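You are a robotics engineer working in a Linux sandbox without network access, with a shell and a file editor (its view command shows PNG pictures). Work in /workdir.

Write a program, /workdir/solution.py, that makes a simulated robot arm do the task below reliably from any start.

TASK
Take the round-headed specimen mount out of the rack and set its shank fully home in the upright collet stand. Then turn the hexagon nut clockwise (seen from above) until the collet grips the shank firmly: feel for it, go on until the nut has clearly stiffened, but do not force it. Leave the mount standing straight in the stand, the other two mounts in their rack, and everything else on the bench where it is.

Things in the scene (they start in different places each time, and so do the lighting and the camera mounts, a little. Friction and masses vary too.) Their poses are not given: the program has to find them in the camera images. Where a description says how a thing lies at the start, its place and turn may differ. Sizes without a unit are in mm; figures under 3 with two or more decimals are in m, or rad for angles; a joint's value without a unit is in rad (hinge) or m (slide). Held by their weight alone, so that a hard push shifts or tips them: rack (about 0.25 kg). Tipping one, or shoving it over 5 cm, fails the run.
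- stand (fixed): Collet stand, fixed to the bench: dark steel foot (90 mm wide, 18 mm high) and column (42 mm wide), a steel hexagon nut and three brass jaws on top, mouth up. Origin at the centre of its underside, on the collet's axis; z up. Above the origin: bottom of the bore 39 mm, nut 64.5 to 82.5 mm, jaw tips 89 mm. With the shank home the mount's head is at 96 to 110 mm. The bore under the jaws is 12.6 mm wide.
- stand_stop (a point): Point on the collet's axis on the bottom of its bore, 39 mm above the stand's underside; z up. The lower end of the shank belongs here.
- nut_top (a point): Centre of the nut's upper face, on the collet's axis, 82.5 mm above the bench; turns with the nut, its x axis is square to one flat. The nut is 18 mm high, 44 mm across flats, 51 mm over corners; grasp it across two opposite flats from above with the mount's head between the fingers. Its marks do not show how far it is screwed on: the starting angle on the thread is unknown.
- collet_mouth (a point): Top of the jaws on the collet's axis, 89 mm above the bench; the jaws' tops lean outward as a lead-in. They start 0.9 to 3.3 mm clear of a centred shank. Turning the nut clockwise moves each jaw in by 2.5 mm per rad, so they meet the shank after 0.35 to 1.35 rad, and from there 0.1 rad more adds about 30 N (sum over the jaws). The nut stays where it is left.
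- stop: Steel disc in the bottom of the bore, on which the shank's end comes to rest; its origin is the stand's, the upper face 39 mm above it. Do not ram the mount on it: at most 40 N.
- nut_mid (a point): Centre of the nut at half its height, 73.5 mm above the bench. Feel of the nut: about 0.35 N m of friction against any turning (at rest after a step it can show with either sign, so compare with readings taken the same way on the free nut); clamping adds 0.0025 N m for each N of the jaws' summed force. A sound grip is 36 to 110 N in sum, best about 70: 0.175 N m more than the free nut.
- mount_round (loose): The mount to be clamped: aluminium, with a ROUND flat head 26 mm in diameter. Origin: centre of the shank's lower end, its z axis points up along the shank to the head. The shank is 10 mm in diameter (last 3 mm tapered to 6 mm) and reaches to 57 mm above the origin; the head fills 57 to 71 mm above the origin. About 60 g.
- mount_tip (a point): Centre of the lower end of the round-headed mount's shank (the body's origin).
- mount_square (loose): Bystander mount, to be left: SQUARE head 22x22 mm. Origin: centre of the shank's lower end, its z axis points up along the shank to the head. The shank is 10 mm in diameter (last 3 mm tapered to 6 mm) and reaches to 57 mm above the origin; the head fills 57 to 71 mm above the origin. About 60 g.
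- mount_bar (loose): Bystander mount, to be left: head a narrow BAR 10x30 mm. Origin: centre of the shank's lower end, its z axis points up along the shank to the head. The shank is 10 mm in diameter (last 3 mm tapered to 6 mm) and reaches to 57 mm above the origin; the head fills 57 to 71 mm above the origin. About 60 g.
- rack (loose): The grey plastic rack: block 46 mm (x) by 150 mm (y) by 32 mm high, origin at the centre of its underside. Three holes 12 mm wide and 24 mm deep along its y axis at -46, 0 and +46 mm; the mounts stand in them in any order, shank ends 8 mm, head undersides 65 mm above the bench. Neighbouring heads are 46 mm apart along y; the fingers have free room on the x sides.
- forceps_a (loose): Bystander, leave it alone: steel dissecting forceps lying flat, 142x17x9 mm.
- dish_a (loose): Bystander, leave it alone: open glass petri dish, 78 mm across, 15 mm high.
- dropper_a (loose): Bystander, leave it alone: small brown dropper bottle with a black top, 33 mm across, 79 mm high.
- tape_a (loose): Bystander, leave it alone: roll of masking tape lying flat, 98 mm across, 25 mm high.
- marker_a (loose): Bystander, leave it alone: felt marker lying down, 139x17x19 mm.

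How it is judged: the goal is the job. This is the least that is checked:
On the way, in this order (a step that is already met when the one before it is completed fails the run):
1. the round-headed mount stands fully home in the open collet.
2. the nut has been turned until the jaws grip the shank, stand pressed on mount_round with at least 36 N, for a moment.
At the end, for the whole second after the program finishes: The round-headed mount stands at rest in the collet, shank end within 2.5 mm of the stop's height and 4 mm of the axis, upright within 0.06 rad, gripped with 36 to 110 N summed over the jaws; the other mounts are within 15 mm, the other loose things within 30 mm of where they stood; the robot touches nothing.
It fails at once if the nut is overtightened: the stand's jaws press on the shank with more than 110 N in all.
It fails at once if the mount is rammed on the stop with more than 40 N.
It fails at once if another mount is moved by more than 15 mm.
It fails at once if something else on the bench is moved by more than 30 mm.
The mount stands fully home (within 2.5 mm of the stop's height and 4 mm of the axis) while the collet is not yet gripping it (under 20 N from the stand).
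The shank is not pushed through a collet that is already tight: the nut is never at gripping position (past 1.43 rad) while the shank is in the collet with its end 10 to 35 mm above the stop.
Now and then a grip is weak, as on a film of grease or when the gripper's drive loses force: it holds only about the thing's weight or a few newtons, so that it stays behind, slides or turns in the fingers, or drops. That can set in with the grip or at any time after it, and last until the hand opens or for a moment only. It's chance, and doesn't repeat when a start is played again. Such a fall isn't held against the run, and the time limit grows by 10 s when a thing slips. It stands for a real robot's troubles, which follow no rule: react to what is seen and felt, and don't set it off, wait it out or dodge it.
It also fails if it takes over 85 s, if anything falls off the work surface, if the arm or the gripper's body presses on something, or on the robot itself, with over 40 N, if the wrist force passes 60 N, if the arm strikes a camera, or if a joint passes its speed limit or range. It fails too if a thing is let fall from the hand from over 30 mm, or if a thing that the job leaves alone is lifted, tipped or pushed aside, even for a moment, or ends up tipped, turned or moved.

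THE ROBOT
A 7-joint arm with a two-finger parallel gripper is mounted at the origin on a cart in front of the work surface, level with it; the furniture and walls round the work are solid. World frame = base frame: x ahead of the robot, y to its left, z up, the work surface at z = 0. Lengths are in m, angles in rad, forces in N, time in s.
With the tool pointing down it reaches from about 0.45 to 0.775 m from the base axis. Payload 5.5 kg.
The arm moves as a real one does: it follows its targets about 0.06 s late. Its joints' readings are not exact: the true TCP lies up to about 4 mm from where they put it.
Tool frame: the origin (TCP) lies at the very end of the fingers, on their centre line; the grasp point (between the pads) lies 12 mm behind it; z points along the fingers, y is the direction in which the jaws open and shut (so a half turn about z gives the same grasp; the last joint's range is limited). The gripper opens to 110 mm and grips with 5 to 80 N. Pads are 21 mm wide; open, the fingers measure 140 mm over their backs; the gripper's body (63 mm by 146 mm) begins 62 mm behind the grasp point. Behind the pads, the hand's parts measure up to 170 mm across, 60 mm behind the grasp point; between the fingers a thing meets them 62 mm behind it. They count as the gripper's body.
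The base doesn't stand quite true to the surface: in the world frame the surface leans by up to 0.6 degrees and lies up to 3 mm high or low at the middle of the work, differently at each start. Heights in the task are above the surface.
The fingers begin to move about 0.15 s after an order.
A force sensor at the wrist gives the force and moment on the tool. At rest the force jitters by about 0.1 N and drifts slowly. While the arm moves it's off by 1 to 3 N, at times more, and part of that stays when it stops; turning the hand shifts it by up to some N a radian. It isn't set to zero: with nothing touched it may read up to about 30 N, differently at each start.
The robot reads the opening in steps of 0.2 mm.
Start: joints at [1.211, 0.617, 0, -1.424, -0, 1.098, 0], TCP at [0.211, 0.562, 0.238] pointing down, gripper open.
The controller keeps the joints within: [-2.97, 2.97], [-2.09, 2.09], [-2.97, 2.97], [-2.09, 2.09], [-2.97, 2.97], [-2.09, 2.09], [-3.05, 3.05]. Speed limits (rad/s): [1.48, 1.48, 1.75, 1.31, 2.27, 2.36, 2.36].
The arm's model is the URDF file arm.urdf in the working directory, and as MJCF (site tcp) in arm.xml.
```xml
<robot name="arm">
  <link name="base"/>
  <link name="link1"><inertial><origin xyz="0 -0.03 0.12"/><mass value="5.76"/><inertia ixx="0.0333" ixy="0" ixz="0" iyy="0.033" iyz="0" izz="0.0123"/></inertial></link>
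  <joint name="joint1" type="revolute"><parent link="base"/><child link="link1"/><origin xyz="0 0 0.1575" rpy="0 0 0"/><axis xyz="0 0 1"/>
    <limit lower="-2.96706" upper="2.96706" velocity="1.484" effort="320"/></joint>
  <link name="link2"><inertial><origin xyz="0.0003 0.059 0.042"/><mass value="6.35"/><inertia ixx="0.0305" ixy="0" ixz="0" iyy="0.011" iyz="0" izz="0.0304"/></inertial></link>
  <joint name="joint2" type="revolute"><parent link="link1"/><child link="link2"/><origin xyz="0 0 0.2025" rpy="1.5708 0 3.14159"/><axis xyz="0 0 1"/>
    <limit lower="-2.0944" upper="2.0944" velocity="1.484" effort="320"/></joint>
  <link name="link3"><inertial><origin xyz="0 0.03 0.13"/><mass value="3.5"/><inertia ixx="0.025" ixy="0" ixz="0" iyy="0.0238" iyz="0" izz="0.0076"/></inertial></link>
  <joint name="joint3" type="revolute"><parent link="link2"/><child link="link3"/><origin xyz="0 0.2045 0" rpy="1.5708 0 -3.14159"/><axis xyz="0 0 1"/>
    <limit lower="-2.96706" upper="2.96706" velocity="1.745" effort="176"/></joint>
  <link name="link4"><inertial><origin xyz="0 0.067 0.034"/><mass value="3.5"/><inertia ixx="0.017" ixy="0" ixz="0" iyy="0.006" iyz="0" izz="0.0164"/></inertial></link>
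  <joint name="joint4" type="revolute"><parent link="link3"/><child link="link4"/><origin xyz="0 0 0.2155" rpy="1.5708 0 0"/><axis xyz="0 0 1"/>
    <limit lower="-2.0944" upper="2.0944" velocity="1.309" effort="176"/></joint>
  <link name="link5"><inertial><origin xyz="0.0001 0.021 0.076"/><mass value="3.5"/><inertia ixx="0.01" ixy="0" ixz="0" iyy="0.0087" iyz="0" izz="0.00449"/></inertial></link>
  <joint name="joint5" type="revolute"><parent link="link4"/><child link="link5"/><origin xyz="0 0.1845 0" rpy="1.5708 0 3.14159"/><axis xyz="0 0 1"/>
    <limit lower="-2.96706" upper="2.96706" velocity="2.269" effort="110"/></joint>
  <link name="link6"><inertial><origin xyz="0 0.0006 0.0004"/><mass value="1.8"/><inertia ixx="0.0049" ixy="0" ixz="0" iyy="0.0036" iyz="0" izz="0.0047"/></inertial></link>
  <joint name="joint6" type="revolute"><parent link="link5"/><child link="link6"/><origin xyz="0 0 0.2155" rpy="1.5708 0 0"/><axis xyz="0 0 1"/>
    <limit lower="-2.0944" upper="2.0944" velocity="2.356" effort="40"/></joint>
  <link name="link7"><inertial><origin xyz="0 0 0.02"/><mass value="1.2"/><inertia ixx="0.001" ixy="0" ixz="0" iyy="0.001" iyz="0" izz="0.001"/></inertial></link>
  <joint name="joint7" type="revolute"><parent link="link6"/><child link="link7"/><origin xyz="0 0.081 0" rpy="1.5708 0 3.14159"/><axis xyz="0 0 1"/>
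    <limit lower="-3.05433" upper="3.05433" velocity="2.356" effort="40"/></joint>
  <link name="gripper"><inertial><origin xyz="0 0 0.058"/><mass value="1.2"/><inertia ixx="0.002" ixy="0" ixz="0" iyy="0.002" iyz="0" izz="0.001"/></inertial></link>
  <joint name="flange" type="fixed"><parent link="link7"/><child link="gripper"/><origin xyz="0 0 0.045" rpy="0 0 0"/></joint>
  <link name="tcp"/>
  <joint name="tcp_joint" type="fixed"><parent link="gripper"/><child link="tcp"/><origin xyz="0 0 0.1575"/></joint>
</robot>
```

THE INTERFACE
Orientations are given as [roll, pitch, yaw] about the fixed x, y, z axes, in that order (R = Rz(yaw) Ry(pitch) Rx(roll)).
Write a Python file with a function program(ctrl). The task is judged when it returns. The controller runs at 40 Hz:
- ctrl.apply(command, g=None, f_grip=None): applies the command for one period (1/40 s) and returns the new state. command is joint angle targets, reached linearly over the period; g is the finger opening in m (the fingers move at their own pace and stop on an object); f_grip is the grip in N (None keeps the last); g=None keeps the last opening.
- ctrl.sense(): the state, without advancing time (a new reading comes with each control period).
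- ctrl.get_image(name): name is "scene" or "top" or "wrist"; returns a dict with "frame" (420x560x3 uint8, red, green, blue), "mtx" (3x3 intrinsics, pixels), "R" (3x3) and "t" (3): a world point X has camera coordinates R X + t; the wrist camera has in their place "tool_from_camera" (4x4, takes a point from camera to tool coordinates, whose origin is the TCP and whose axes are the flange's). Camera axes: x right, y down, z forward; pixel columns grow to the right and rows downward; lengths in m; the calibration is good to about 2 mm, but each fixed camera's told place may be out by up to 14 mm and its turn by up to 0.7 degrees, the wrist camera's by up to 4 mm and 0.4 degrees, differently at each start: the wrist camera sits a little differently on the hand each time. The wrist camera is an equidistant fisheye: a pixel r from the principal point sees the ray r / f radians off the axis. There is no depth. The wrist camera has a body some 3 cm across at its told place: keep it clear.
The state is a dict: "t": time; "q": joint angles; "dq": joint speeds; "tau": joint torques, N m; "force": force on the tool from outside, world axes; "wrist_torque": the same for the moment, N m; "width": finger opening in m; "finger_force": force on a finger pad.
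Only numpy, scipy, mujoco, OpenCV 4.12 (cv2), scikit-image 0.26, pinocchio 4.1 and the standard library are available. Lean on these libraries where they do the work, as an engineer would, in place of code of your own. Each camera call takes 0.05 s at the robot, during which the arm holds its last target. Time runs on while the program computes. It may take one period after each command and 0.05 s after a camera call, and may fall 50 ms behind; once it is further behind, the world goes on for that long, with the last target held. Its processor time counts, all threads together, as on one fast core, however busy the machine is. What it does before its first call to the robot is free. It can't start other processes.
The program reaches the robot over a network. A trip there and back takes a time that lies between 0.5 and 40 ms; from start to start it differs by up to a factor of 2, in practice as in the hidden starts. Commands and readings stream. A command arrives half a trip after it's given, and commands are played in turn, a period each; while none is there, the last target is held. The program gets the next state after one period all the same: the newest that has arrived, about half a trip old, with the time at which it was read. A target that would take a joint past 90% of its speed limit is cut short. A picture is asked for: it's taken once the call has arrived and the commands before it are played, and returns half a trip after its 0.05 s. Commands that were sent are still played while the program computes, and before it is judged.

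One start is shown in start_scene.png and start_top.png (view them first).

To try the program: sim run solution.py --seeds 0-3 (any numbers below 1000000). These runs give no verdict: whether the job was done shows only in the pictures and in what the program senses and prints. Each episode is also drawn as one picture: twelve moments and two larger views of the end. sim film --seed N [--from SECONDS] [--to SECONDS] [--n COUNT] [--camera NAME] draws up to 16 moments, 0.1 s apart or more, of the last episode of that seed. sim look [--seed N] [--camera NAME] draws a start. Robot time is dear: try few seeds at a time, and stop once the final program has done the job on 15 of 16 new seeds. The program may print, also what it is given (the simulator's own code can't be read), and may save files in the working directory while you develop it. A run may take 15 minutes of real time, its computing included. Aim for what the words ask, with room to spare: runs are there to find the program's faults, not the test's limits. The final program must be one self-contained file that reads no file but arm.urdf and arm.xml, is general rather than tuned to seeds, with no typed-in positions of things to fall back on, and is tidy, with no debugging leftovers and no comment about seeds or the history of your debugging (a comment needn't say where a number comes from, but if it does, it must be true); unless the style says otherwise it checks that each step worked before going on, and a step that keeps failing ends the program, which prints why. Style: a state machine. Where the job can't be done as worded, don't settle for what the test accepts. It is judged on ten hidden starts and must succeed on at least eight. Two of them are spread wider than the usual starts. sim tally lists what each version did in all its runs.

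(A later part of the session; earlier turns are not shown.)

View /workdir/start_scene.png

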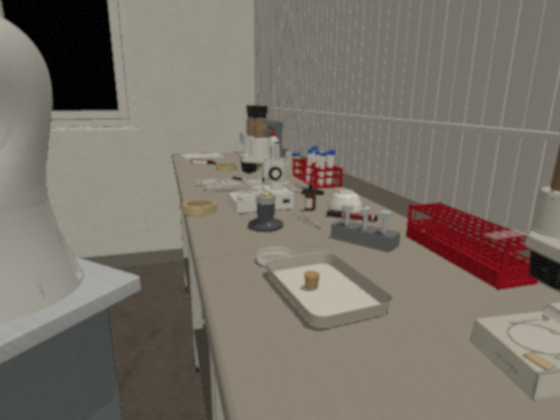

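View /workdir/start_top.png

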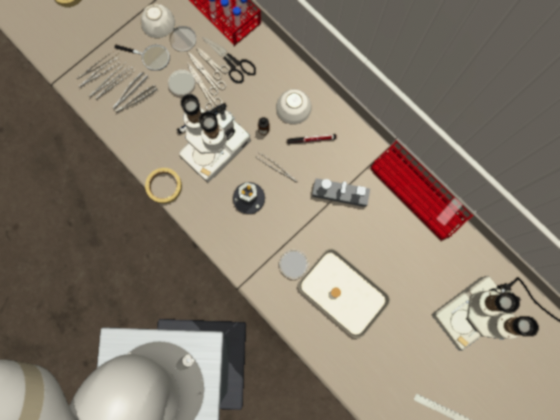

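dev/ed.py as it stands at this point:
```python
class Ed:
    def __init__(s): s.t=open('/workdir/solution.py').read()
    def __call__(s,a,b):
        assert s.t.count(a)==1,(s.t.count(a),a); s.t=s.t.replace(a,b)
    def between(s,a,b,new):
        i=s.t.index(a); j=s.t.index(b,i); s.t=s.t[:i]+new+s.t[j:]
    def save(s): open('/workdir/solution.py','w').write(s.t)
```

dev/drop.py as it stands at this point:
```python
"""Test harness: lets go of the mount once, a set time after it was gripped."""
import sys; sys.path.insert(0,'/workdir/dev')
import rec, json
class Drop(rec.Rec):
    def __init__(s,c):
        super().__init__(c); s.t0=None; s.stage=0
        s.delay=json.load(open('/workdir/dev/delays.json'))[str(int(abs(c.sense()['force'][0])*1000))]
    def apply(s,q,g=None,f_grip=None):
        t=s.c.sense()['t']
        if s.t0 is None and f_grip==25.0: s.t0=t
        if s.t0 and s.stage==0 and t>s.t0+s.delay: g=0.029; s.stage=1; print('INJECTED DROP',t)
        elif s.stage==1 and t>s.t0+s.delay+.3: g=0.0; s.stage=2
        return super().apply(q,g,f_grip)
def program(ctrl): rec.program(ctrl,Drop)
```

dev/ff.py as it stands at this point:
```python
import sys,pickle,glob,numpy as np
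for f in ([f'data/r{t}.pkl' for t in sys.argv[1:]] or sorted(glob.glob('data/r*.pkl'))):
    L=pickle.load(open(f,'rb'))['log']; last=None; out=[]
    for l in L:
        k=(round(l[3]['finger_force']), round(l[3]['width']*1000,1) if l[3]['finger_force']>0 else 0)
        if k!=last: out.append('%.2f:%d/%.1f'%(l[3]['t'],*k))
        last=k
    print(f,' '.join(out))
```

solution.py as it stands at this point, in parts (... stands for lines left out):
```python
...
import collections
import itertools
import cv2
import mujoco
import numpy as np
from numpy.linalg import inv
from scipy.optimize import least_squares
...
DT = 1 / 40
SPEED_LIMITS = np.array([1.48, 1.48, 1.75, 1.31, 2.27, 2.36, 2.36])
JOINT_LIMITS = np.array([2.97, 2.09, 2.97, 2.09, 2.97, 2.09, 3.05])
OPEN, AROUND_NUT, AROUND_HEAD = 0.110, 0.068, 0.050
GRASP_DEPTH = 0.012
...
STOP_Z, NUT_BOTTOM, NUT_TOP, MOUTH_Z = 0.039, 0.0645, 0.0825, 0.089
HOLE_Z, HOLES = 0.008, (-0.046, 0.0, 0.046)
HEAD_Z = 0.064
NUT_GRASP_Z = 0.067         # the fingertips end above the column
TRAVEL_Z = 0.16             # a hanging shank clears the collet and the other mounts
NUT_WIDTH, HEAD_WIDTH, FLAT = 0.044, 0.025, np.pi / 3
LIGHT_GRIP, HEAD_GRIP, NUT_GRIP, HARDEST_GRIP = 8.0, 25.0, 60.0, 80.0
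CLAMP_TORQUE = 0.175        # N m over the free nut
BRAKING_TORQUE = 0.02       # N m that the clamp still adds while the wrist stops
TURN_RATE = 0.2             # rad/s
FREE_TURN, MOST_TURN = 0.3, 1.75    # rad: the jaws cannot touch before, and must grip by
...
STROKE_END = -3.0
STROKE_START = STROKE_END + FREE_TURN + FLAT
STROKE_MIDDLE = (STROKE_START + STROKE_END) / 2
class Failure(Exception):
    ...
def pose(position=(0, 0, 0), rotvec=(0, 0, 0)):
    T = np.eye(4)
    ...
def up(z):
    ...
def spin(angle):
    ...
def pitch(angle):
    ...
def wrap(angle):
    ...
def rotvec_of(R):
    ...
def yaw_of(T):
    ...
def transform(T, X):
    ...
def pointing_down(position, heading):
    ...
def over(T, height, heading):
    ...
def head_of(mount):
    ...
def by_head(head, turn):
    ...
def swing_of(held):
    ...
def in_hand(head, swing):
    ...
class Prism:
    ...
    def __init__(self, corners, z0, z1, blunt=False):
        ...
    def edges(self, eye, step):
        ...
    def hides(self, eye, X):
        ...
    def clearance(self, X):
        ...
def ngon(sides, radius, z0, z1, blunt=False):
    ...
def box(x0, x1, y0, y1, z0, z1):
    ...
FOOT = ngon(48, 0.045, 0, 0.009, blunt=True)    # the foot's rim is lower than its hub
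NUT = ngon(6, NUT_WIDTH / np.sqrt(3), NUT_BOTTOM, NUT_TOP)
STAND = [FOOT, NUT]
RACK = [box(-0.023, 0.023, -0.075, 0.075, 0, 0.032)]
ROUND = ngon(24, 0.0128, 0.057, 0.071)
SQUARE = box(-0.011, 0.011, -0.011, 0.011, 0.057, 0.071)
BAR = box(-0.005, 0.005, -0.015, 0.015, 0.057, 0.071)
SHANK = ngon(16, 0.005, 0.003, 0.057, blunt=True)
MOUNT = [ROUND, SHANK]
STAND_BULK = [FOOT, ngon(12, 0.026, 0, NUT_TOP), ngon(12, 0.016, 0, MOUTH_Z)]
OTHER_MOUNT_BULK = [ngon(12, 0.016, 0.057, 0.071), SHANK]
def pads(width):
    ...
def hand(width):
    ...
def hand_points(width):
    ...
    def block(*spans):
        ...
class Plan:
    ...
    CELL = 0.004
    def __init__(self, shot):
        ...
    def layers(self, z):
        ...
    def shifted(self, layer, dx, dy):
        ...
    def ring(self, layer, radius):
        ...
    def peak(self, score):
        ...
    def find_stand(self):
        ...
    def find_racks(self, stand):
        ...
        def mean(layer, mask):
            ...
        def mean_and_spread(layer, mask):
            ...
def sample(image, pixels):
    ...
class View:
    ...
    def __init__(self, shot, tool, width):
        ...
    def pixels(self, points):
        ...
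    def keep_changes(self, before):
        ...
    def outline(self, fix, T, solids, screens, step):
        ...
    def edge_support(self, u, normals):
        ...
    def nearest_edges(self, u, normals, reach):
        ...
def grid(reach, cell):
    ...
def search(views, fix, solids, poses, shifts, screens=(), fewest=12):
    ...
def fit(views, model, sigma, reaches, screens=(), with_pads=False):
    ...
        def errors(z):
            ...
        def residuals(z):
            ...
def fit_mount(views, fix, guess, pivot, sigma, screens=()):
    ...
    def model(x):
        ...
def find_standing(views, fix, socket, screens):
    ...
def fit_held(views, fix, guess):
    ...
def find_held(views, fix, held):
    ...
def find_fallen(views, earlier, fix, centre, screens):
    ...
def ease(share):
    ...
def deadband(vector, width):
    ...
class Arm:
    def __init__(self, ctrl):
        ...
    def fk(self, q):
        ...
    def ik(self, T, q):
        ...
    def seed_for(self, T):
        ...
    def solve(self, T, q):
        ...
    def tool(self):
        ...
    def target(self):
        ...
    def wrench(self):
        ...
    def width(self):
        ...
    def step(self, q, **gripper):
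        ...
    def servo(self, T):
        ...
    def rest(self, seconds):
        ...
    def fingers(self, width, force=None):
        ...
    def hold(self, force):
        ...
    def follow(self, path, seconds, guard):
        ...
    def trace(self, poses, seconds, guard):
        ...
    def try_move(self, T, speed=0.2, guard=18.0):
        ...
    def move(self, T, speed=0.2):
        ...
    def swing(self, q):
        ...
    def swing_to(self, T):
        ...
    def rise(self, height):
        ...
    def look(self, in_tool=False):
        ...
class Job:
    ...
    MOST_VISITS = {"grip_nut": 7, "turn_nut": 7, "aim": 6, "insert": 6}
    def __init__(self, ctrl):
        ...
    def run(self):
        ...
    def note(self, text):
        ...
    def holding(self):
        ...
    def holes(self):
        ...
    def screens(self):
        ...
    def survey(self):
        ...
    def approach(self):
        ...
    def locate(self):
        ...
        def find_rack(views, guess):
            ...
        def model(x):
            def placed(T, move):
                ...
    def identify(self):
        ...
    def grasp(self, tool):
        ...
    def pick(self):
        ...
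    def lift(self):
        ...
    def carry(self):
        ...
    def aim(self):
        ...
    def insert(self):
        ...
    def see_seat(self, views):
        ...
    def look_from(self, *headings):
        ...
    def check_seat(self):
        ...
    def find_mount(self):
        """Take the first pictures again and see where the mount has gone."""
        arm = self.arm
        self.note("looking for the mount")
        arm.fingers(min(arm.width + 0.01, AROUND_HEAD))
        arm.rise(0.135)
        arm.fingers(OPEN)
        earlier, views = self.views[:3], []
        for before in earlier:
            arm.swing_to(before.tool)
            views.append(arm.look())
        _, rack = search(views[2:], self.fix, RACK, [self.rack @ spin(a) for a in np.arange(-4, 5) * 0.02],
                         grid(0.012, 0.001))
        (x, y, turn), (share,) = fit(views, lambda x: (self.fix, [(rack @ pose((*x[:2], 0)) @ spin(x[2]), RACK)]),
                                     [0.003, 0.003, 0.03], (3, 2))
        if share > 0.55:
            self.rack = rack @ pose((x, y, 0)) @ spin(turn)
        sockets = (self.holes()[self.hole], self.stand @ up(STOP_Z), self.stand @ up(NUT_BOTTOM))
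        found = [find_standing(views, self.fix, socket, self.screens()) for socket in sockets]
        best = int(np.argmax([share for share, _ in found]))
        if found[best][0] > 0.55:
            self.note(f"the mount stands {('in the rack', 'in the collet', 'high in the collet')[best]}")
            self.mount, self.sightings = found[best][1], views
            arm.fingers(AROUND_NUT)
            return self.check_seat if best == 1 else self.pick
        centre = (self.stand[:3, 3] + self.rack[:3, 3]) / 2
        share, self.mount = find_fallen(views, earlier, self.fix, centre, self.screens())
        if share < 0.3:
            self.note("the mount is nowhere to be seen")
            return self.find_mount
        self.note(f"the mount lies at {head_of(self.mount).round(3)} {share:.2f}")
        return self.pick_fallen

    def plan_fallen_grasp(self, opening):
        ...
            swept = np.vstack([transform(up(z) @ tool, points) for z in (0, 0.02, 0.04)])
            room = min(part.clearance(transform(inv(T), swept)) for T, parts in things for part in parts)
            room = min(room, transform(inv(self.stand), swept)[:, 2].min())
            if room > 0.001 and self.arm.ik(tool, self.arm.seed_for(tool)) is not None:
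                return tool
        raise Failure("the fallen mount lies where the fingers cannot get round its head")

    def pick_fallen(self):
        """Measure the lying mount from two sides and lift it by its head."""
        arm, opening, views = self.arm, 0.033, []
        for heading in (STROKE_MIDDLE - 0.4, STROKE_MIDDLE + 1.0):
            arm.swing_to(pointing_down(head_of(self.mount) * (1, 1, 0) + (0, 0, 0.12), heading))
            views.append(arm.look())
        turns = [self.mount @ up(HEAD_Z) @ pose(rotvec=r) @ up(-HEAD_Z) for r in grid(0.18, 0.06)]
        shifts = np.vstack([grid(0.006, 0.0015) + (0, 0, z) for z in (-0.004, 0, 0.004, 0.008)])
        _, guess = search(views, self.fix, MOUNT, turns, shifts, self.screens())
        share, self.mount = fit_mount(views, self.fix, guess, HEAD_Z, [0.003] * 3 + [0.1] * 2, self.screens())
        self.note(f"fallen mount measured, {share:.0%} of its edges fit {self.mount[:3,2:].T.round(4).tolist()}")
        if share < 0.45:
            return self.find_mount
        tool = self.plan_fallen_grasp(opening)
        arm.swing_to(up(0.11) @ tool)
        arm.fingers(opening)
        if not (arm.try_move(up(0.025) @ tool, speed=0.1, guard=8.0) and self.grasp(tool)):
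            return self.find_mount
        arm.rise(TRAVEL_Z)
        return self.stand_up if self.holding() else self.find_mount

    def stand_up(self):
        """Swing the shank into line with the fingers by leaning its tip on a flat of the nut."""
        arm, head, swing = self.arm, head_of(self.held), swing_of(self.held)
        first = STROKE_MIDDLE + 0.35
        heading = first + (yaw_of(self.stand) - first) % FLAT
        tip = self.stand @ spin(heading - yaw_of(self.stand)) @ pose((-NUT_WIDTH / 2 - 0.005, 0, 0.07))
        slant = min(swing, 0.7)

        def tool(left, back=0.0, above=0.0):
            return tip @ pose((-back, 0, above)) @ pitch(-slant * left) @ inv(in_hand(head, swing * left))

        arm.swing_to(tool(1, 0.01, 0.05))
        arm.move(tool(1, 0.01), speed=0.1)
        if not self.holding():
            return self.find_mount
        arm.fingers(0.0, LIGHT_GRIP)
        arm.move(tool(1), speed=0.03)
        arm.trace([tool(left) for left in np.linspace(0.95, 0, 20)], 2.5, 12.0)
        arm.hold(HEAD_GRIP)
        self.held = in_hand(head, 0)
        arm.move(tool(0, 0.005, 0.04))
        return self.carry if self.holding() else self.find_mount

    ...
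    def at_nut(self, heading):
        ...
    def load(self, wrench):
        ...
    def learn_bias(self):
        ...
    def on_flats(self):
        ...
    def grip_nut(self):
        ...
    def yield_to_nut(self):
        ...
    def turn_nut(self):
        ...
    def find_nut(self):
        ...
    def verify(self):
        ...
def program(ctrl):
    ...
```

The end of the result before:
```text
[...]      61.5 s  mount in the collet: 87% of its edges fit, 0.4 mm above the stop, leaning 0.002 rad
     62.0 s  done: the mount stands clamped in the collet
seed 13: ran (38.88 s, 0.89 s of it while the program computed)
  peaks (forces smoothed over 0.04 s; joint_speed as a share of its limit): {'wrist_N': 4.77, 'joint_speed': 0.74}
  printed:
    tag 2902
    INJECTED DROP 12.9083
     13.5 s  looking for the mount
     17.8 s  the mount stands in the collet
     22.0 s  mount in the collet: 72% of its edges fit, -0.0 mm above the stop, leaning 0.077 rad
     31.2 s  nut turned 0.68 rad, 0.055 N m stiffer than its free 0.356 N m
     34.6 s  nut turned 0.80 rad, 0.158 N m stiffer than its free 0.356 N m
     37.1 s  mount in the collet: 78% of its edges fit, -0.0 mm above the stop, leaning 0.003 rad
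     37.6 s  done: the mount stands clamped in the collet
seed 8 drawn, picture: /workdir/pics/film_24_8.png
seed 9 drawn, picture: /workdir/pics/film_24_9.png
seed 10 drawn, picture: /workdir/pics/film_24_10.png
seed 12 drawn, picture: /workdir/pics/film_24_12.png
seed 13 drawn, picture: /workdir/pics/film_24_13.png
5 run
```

```bash
cd /workdir; python dev/plot.py 244 10 30; python -c "
import cv2; a=cv2.imread('pics/shots.png'); cv2.imwrite('pics/s2.png',a[420:1260])"
```

View /workdir/pics/film_24_8.png

View /workdir/pics/s2.png

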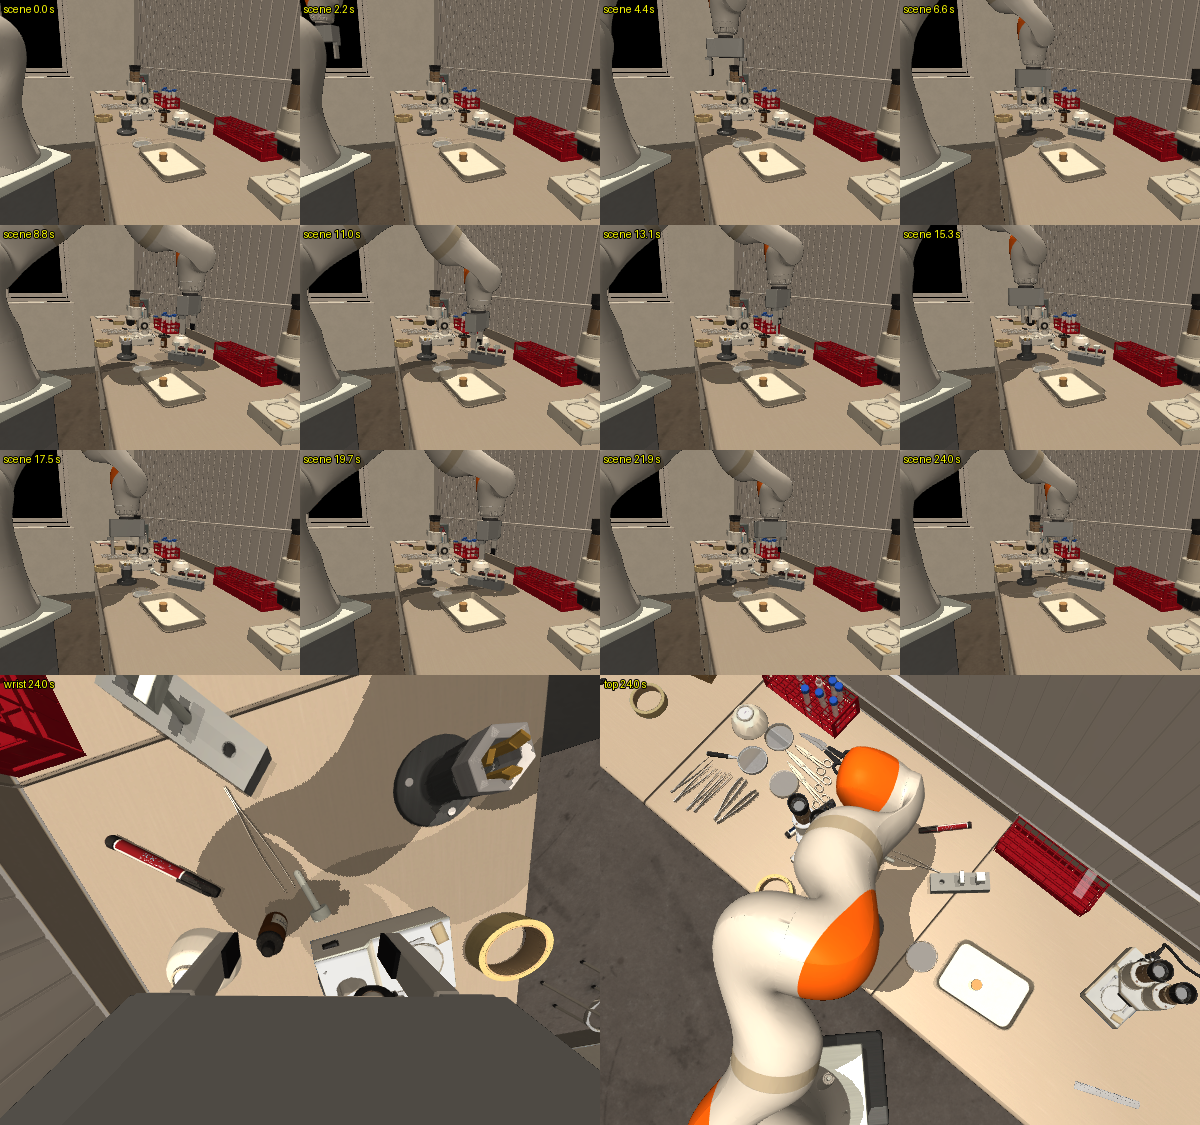

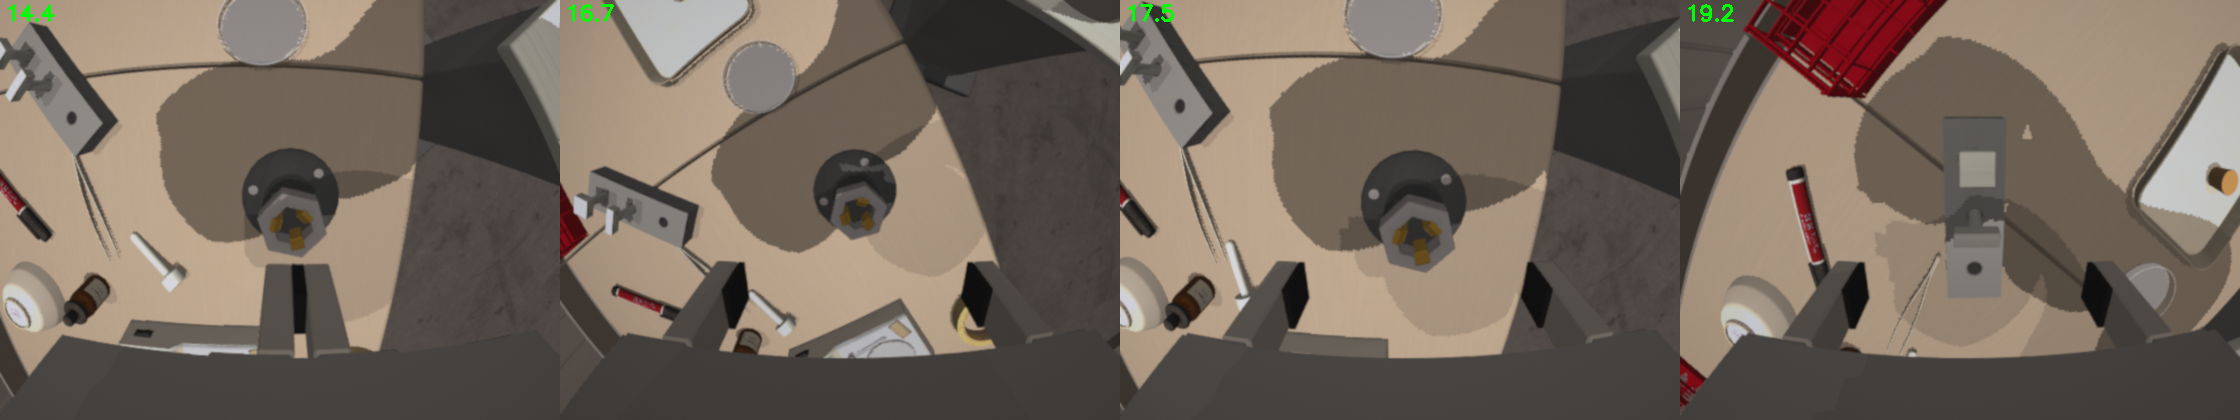

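```bash
cd /workdir; python - <<'E'
import sys; sys.path.insert(0,'dev')
from ed import Ed
r=Ed()
r('''        self.note(f"the mount lies at {head_of(self.mount).round(3)} {share:.2f}")
''','''        self.note(f"the mount lies with its head at {head_of(self.mount).round(3)}")
        self.sightings = views
''')
r.between('''    def pick_fallen''','''    def stand_up''','''    def measure_fallen(self):
        views, fix, screens = self.sightings, self.fix, self.screens()
        turns = [self.mount @ up(HEAD_Z) @ pose(rotvec=r) @ up(-HEAD_Z) for r in grid(0.12, 0.06)]
        shifts = np.vstack([grid(0.0045, 0.0015) + (0, 0, z) for z in (-0.003, 0, 0.003, 0.006)])
        _, guess = search(views, fix, MOUNT, turns, shifts, screens)
        share, self.mount = fit_mount(views, fix, guess, HEAD_Z, [0.003] * 3 + [0.1] * 2, screens)
        self.note(f"fallen mount measured, {share:.0%} of its edges fit")
        return share > 0.4

    def pick_fallen(self):
        """Lift the lying mount by its head."""
        arm, opening = self.arm, 0.033
        if not self.measure_fallen():
            return self.find_mount
        hover = up(0.11) @ self.plan_fallen_grasp(opening)
        arm.fingers(opening)
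        turning_place = pose((*(self.rack - hover)[:2, 3], 0.02)) @ hover
        arm.swing_to(turning_place)
        # Only the lane from rack to stand is known to be free, so the hand creeps once it leaves it.
        lane = np.linspace(self.rack[:2, 3], self.stand[:2, 3], 50) - hover[:2, 3]
        to_lane = min(lane, key=np.linalg.norm)
        arm.move(pose((*deadband(to_lane, 0.04), 0)) @ hover)
        if not arm.try_move(hover, speed=0.018, guard=6.0):
            raise Failure("the fallen mount lies too close to something tall")
        self.sightings.append(arm.look())
        if not (self.measure_fallen() and self.grasp(self.plan_fallen_grasp(opening))):
            arm.fingers(opening)
            arm.move(hover)
            arm.move(turning_place)
            return self.find_mount
        arm.move(hover)
        arm.move(turning_place)
        return self.stand_up if self.holding() else self.find_mount

''')
r.save()
E
echo '{"244":1.9,"5941":1.9,"2902":1.8,"8896":1.8}' > dev/delays.json; sim run dev/drop.py --seeds 0,8,11,13 | grep -v "measured, ..% and\|fits hole"
```

```text
seed 0: stopped at 95.01 s: out of time (95.01 s, 12.52 s of it while the program computed)
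  peaks (forces smoothed over 0.04 s; joint_speed as a share of its limit): {'wrist_N': 4.78, 'joint_speed': 0.75}
  printed:
    tag 5941
    INJECTED DROP 12.8583
     13.9 s  looking for the mount
     18.3 s  the mount lies with its head at [ 0.557 -0.382  0.015]
     18.3 s  fallen mount measured, 70% of its edges fit
     26.1 s  fallen mount measured, 69% of its edges fit
     29.4 s  the grip feels weak
     31.3 s  looking for the mount
     36.0 s  the mount lies with its head at [ 0.557 -0.382  0.015]
     36.0 s  fallen mount measured, 72% of its edges fit
     43.9 s  fallen mount measured, 69% of its edges fit
     47.3 s  the grip feels weak
     49.2 s  looking for the mount
     53.8 s  the mount lies with its head at [ 0.557 -0.382  0.015]
     53.8 s  fallen mount measured, 68% of its edges fit
     61.7 s  fallen mount measured, 69% of its edges fit
     74.0 s  looking for the mount
     79.5 s  the mount lies with its head at [ 0.378 -0.107  0.015]
     79.5 s  fallen mount measured, 72% of its edges fit
seed 8: ran (70.58 s, 2.53 s of it while the program computed)
  peaks (forces smoothed over 0.04 s; joint_speed as a share of its limit): {'wrist_N': 10.07, 'joint_speed': 0.75}
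  printed:
    tag 244
    INJECTED DROP 13.3917
     14.4 s  looking for the mount
     19.1 s  the mount lies with its head at [ 0.632 -0.232  0.013]
     19.1 s  fallen mount measured, 63% of its edges fit
     30.8 s  fallen mount measured, 60% of its edges fit
     43.3 s  in the hand the mount has slid 1.7 mm and hangs 0.07 rad off
     47.2 s  the shank stopped 1.6 mm above the stop, pushed with 6.3 N
     50.7 s  mount in the collet: 84% of its edges fit, 0.2 mm above the stop, leaning 0.005 rad
     61.0 s  nut turned 0.97 rad, 0.001 N m stiffer than its free 0.350 N m
     66.0 s  nut turned 1.40 rad, 0.157 N m stiffer than its free 0.350 N m
     68.8 s  mount in the collet: 92% of its edges fit, 0.1 mm above the stop, leaning 0.001 rad
     69.3 s  done: the mount stands clamped in the collet
seed 11: stopped at 28.87 s: the force at the wrist passed 60 N (28.87 s, 3.18 s of it while the program computed)
  peaks (forces smoothed over 0.04 s; joint_speed as a share of its limit): {'wrist_N': 64.0, 'joint_speed': 0.75}
  printed:
    tag 8896
    INJECTED DROP 12.375
     13.3 s  looking for the mount
     17.6 s  the mount lies with its head at [ 0.68  -0.249  0.011]
     17.6 s  fallen mount measured, 63% of its edges fit
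     27.5 s  fallen mount measured, 52% of its edges fit
seed 13: ran (51.14 s, 1.23 s of it while the program computed)
  peaks (forces smoothed over 0.04 s; joint_speed as a share of its limit): {'wrist_N': 31.52, 'joint_speed': 0.74}
  printed:
    tag 2902
     12.7 s  the grip gave way during the lift
    INJECTED DROP 13.0417
     16.4 s  looking for the mount
     20.7 s  the mount stands in the rack
     26.6 s  in the hand the mount has slid 0.3 mm and hangs 0.11 rad off
     30.9 s  the shank stopped -0.2 mm above the stop, pushed with 4.1 N
     34.3 s  mount in the collet: 87% of its edges fit, 0.3 mm above the stop, leaning 0.004 rad
     43.5 s  nut turned 0.68 rad, 0.045 N m stiffer than its free 0.355 N m
     46.9 s  nut turned 0.79 rad, 0.160 N m stiffer than its free 0.355 N m
     49.4 s  mount in the collet: 77% of its edges fit, 0.1 mm above the stop, leaning 0.002 rad
     49.8 s  done: the mount stands clamped in the collet
seed 0 drawn, picture: /workdir/pics/film_28_0.png
seed 8 drawn, picture: /workdir/pics/film_28_8.png
seed 11 drawn, picture: /workdir/pics/film_28_11.png
seed 13 drawn, picture: /workdir/pics/film_28_13.png
4 run
```

```bash
cd /workdir; python dev/ff.py 5941 2902 8896 244; sim film --seed 11 --from 26 --to 28.8 --n 8 --camera wrist; python dev/plot.py 5941 26 76; cp pics/plot.png pics/p1.png; python dev/plot.py 2902 10 18
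```

View /workdir/pics/film_28_11.png

View /workdir/pics/p1.png

View /workdir/pics/plot.png

```text
data/r5941.pkl 0.39:0/0.0 10.83:8/24.6 10.96:25/24.4 13.13:0/0.0 28.43:8/24.6 28.52:25/24.4 32.85:8/24.6 36.25:25/24.4 42.53:0/0.0 50.12:8/44.0 50.25:60/43.8 56.77:0/0.0 58.92:8/44.0 59.05:60/43.8 60.85:0/0.0
data/r2902.pkl 0.50:0/0.0 11.12:8/24.6 11.24:25/24.4 12.57:19/24.4 12.59:8/24.6 12.62:6/24.9 12.64:5/24.9 12.69:80/23.7 13.22:8/24.2 13.24:0/0.0 14.29:4/0.5 14.32:17/0.5 14.34:21/0.5 14.37:18/0.5 14.39:11/0.5 14.42:6/0.5 14.44:2/0.5 14.47:0/0.5 14.49:0/0.0 23.88:8/24.6 24.00:25/24.4 31.06:1/24.9 31.08:0/0.0 39.04:8/44.0 39.17:60/43.8 43.14:0/0.0 45.29:8/44.0 45.42:60/43.8 46.57:0/44.5 46.59:0/0.0
data/r8896.pkl 0.49:0/0.0 10.62:8/24.6 10.75:25/24.4 19.92:0/0.0 27.68:8/44.0 27.80:60/43.8 33.48:0/0.0
data/r244.pkl 0.38:0/0.0 11.37:8/24.6 11.49:25/24.4 13.57:0/0.0 33.64:8/24.6 33.74:25/24.4 38.12:8/24.6 41.52:25/24.2 47.41:0/0.0 55.09:8/44.0 55.22:60/43.8 60.64:0/0.0 62.79:8/44.0 62.92:60/43.8 65.69:0/0.0
picture: /workdir/pics/part_1_11.png
```

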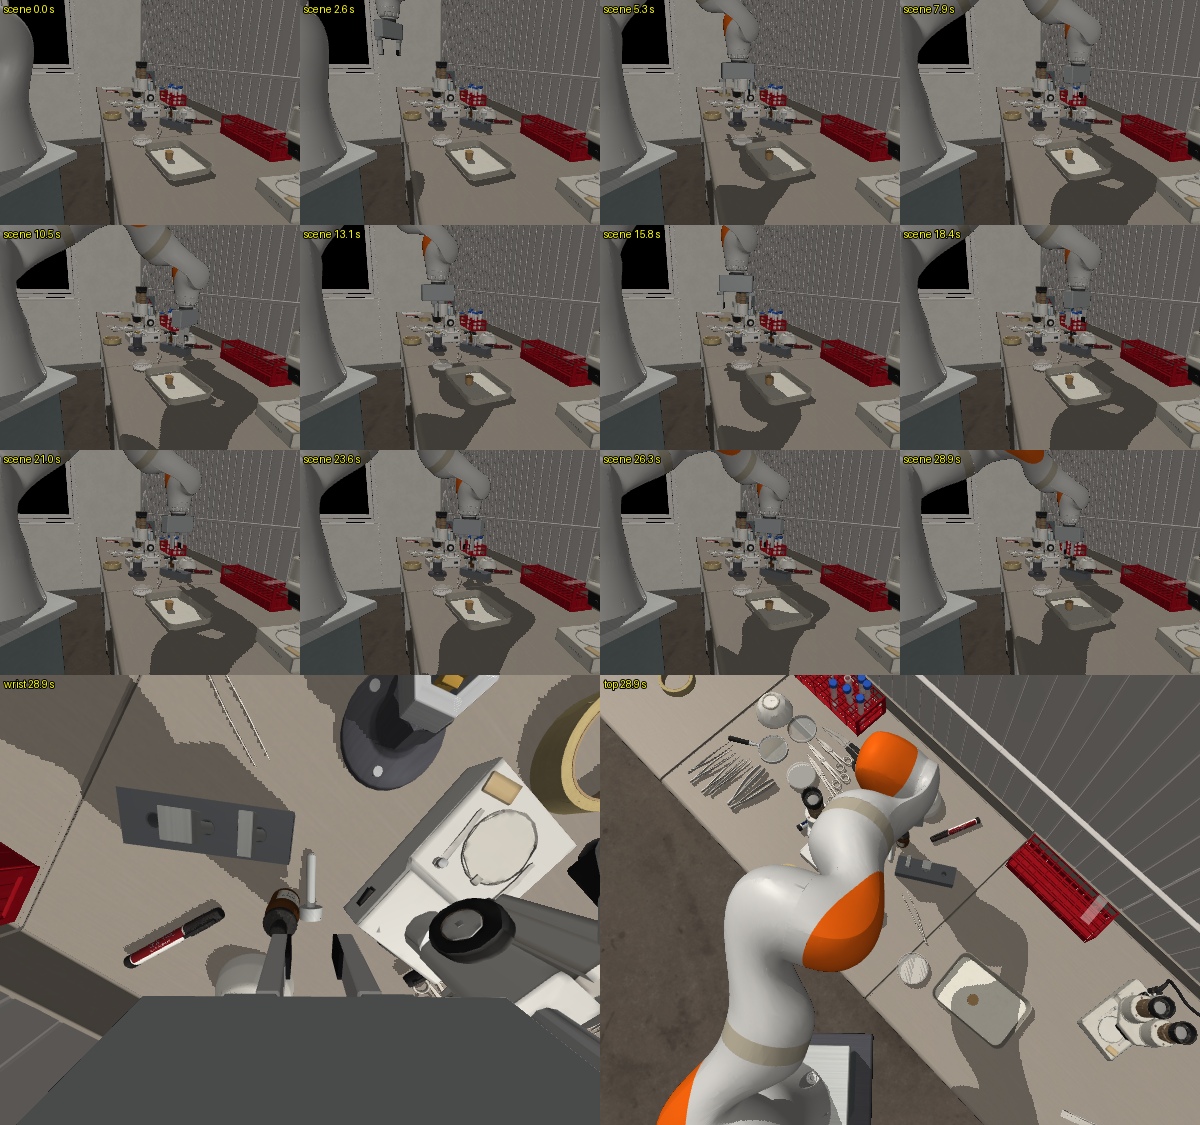

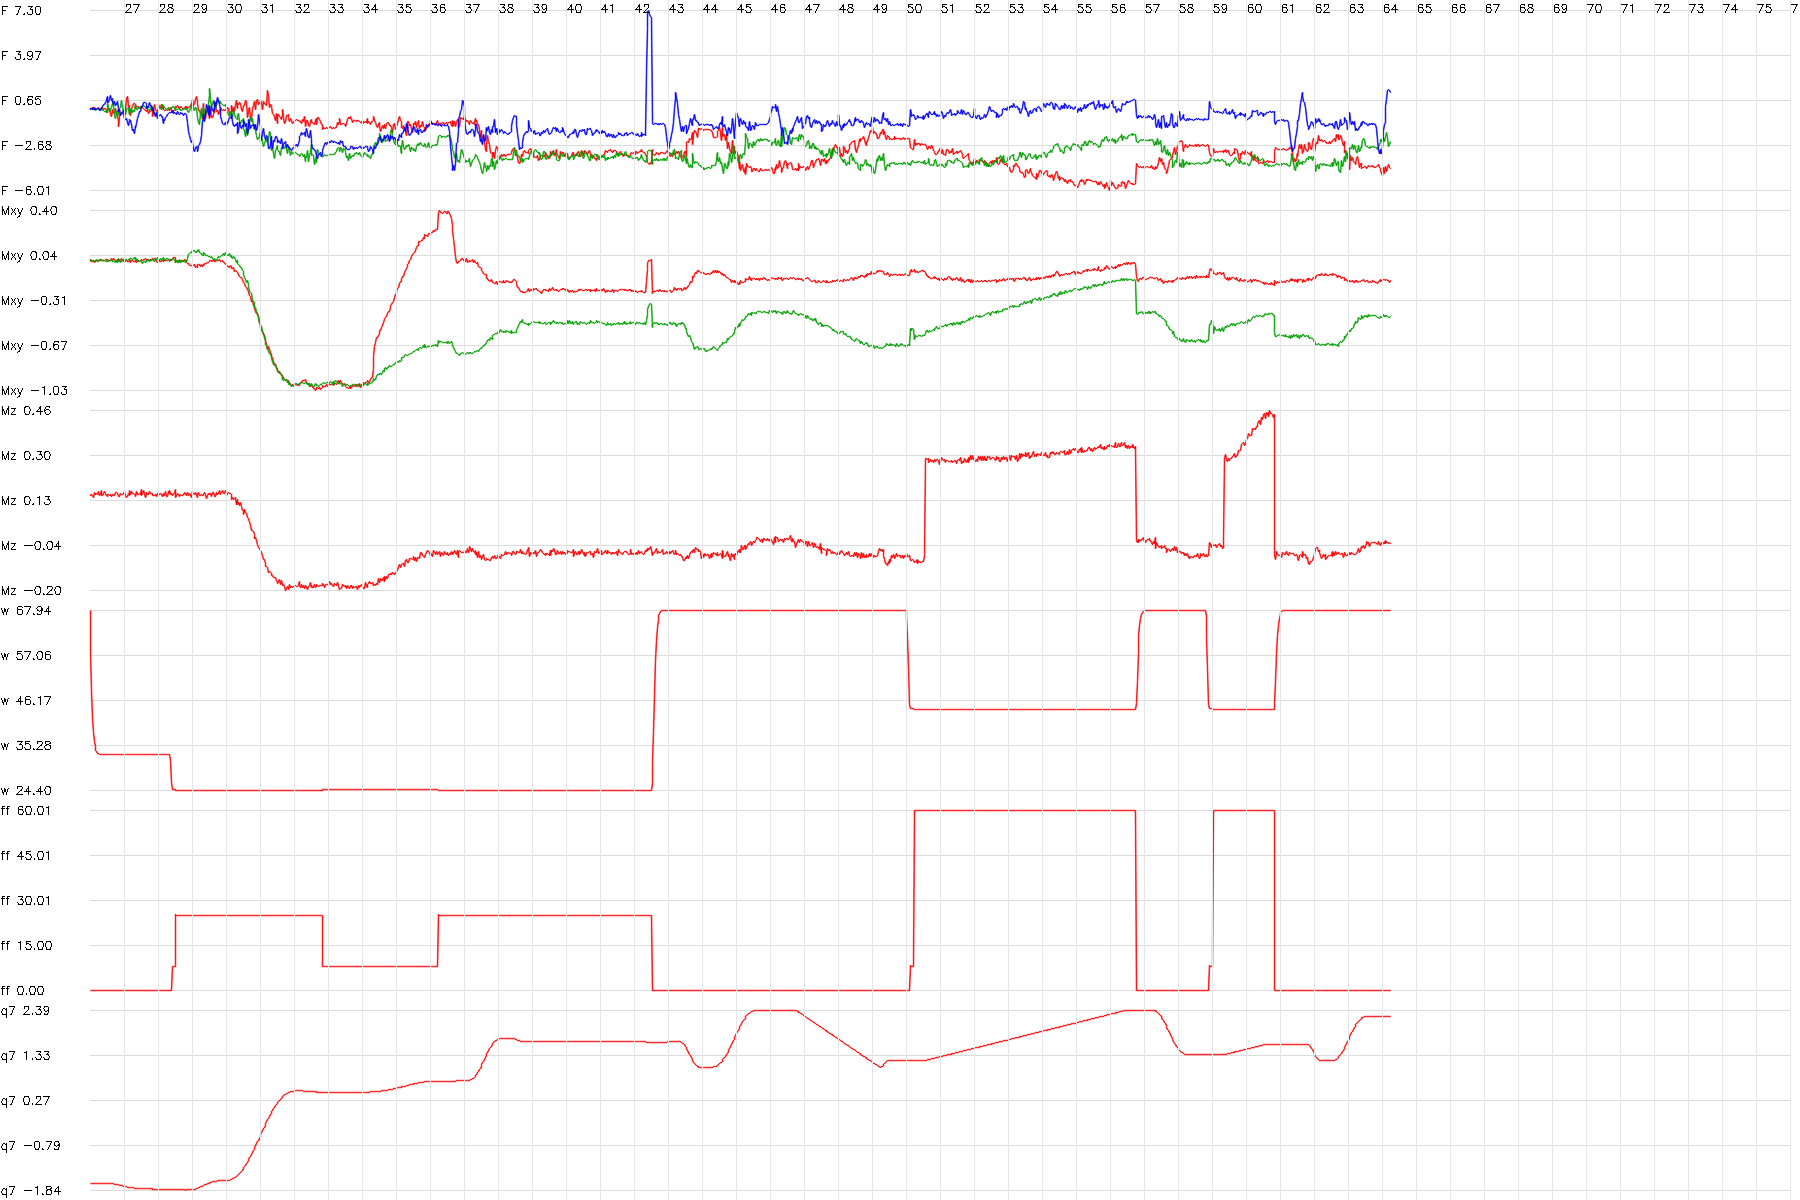

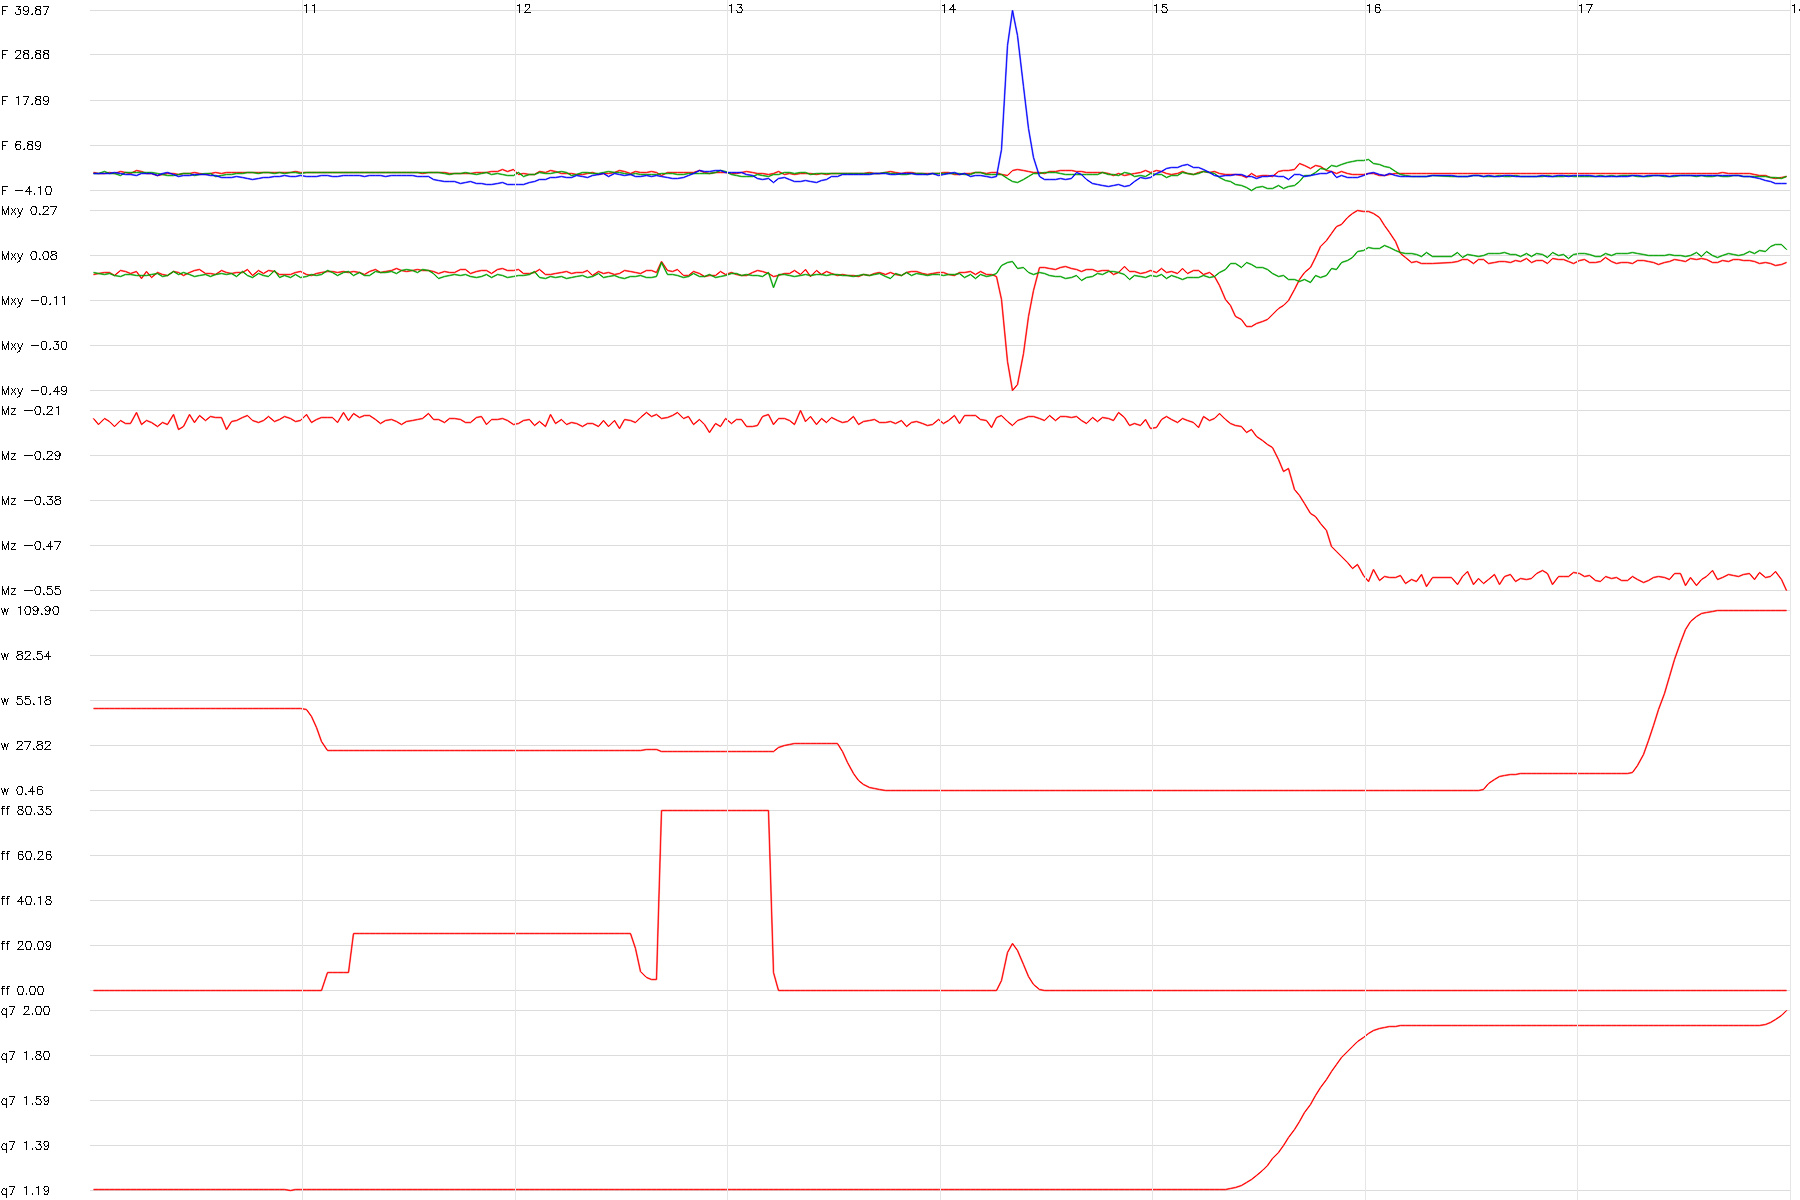

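```bash
cd /workdir; sim film --seed 0 --from 28 --to 30.2 --n 8 --camera wrist;  sim film --seed 0 --from 64 --to 74 --n 16 --camera wrist
```

```text
picture: /workdir/pics/part_2_0.png
picture: /workdir/pics/part_3_0.png
```

View /workdir/pics/part_2_0.png

View /workdir/pics/part_3_0.png

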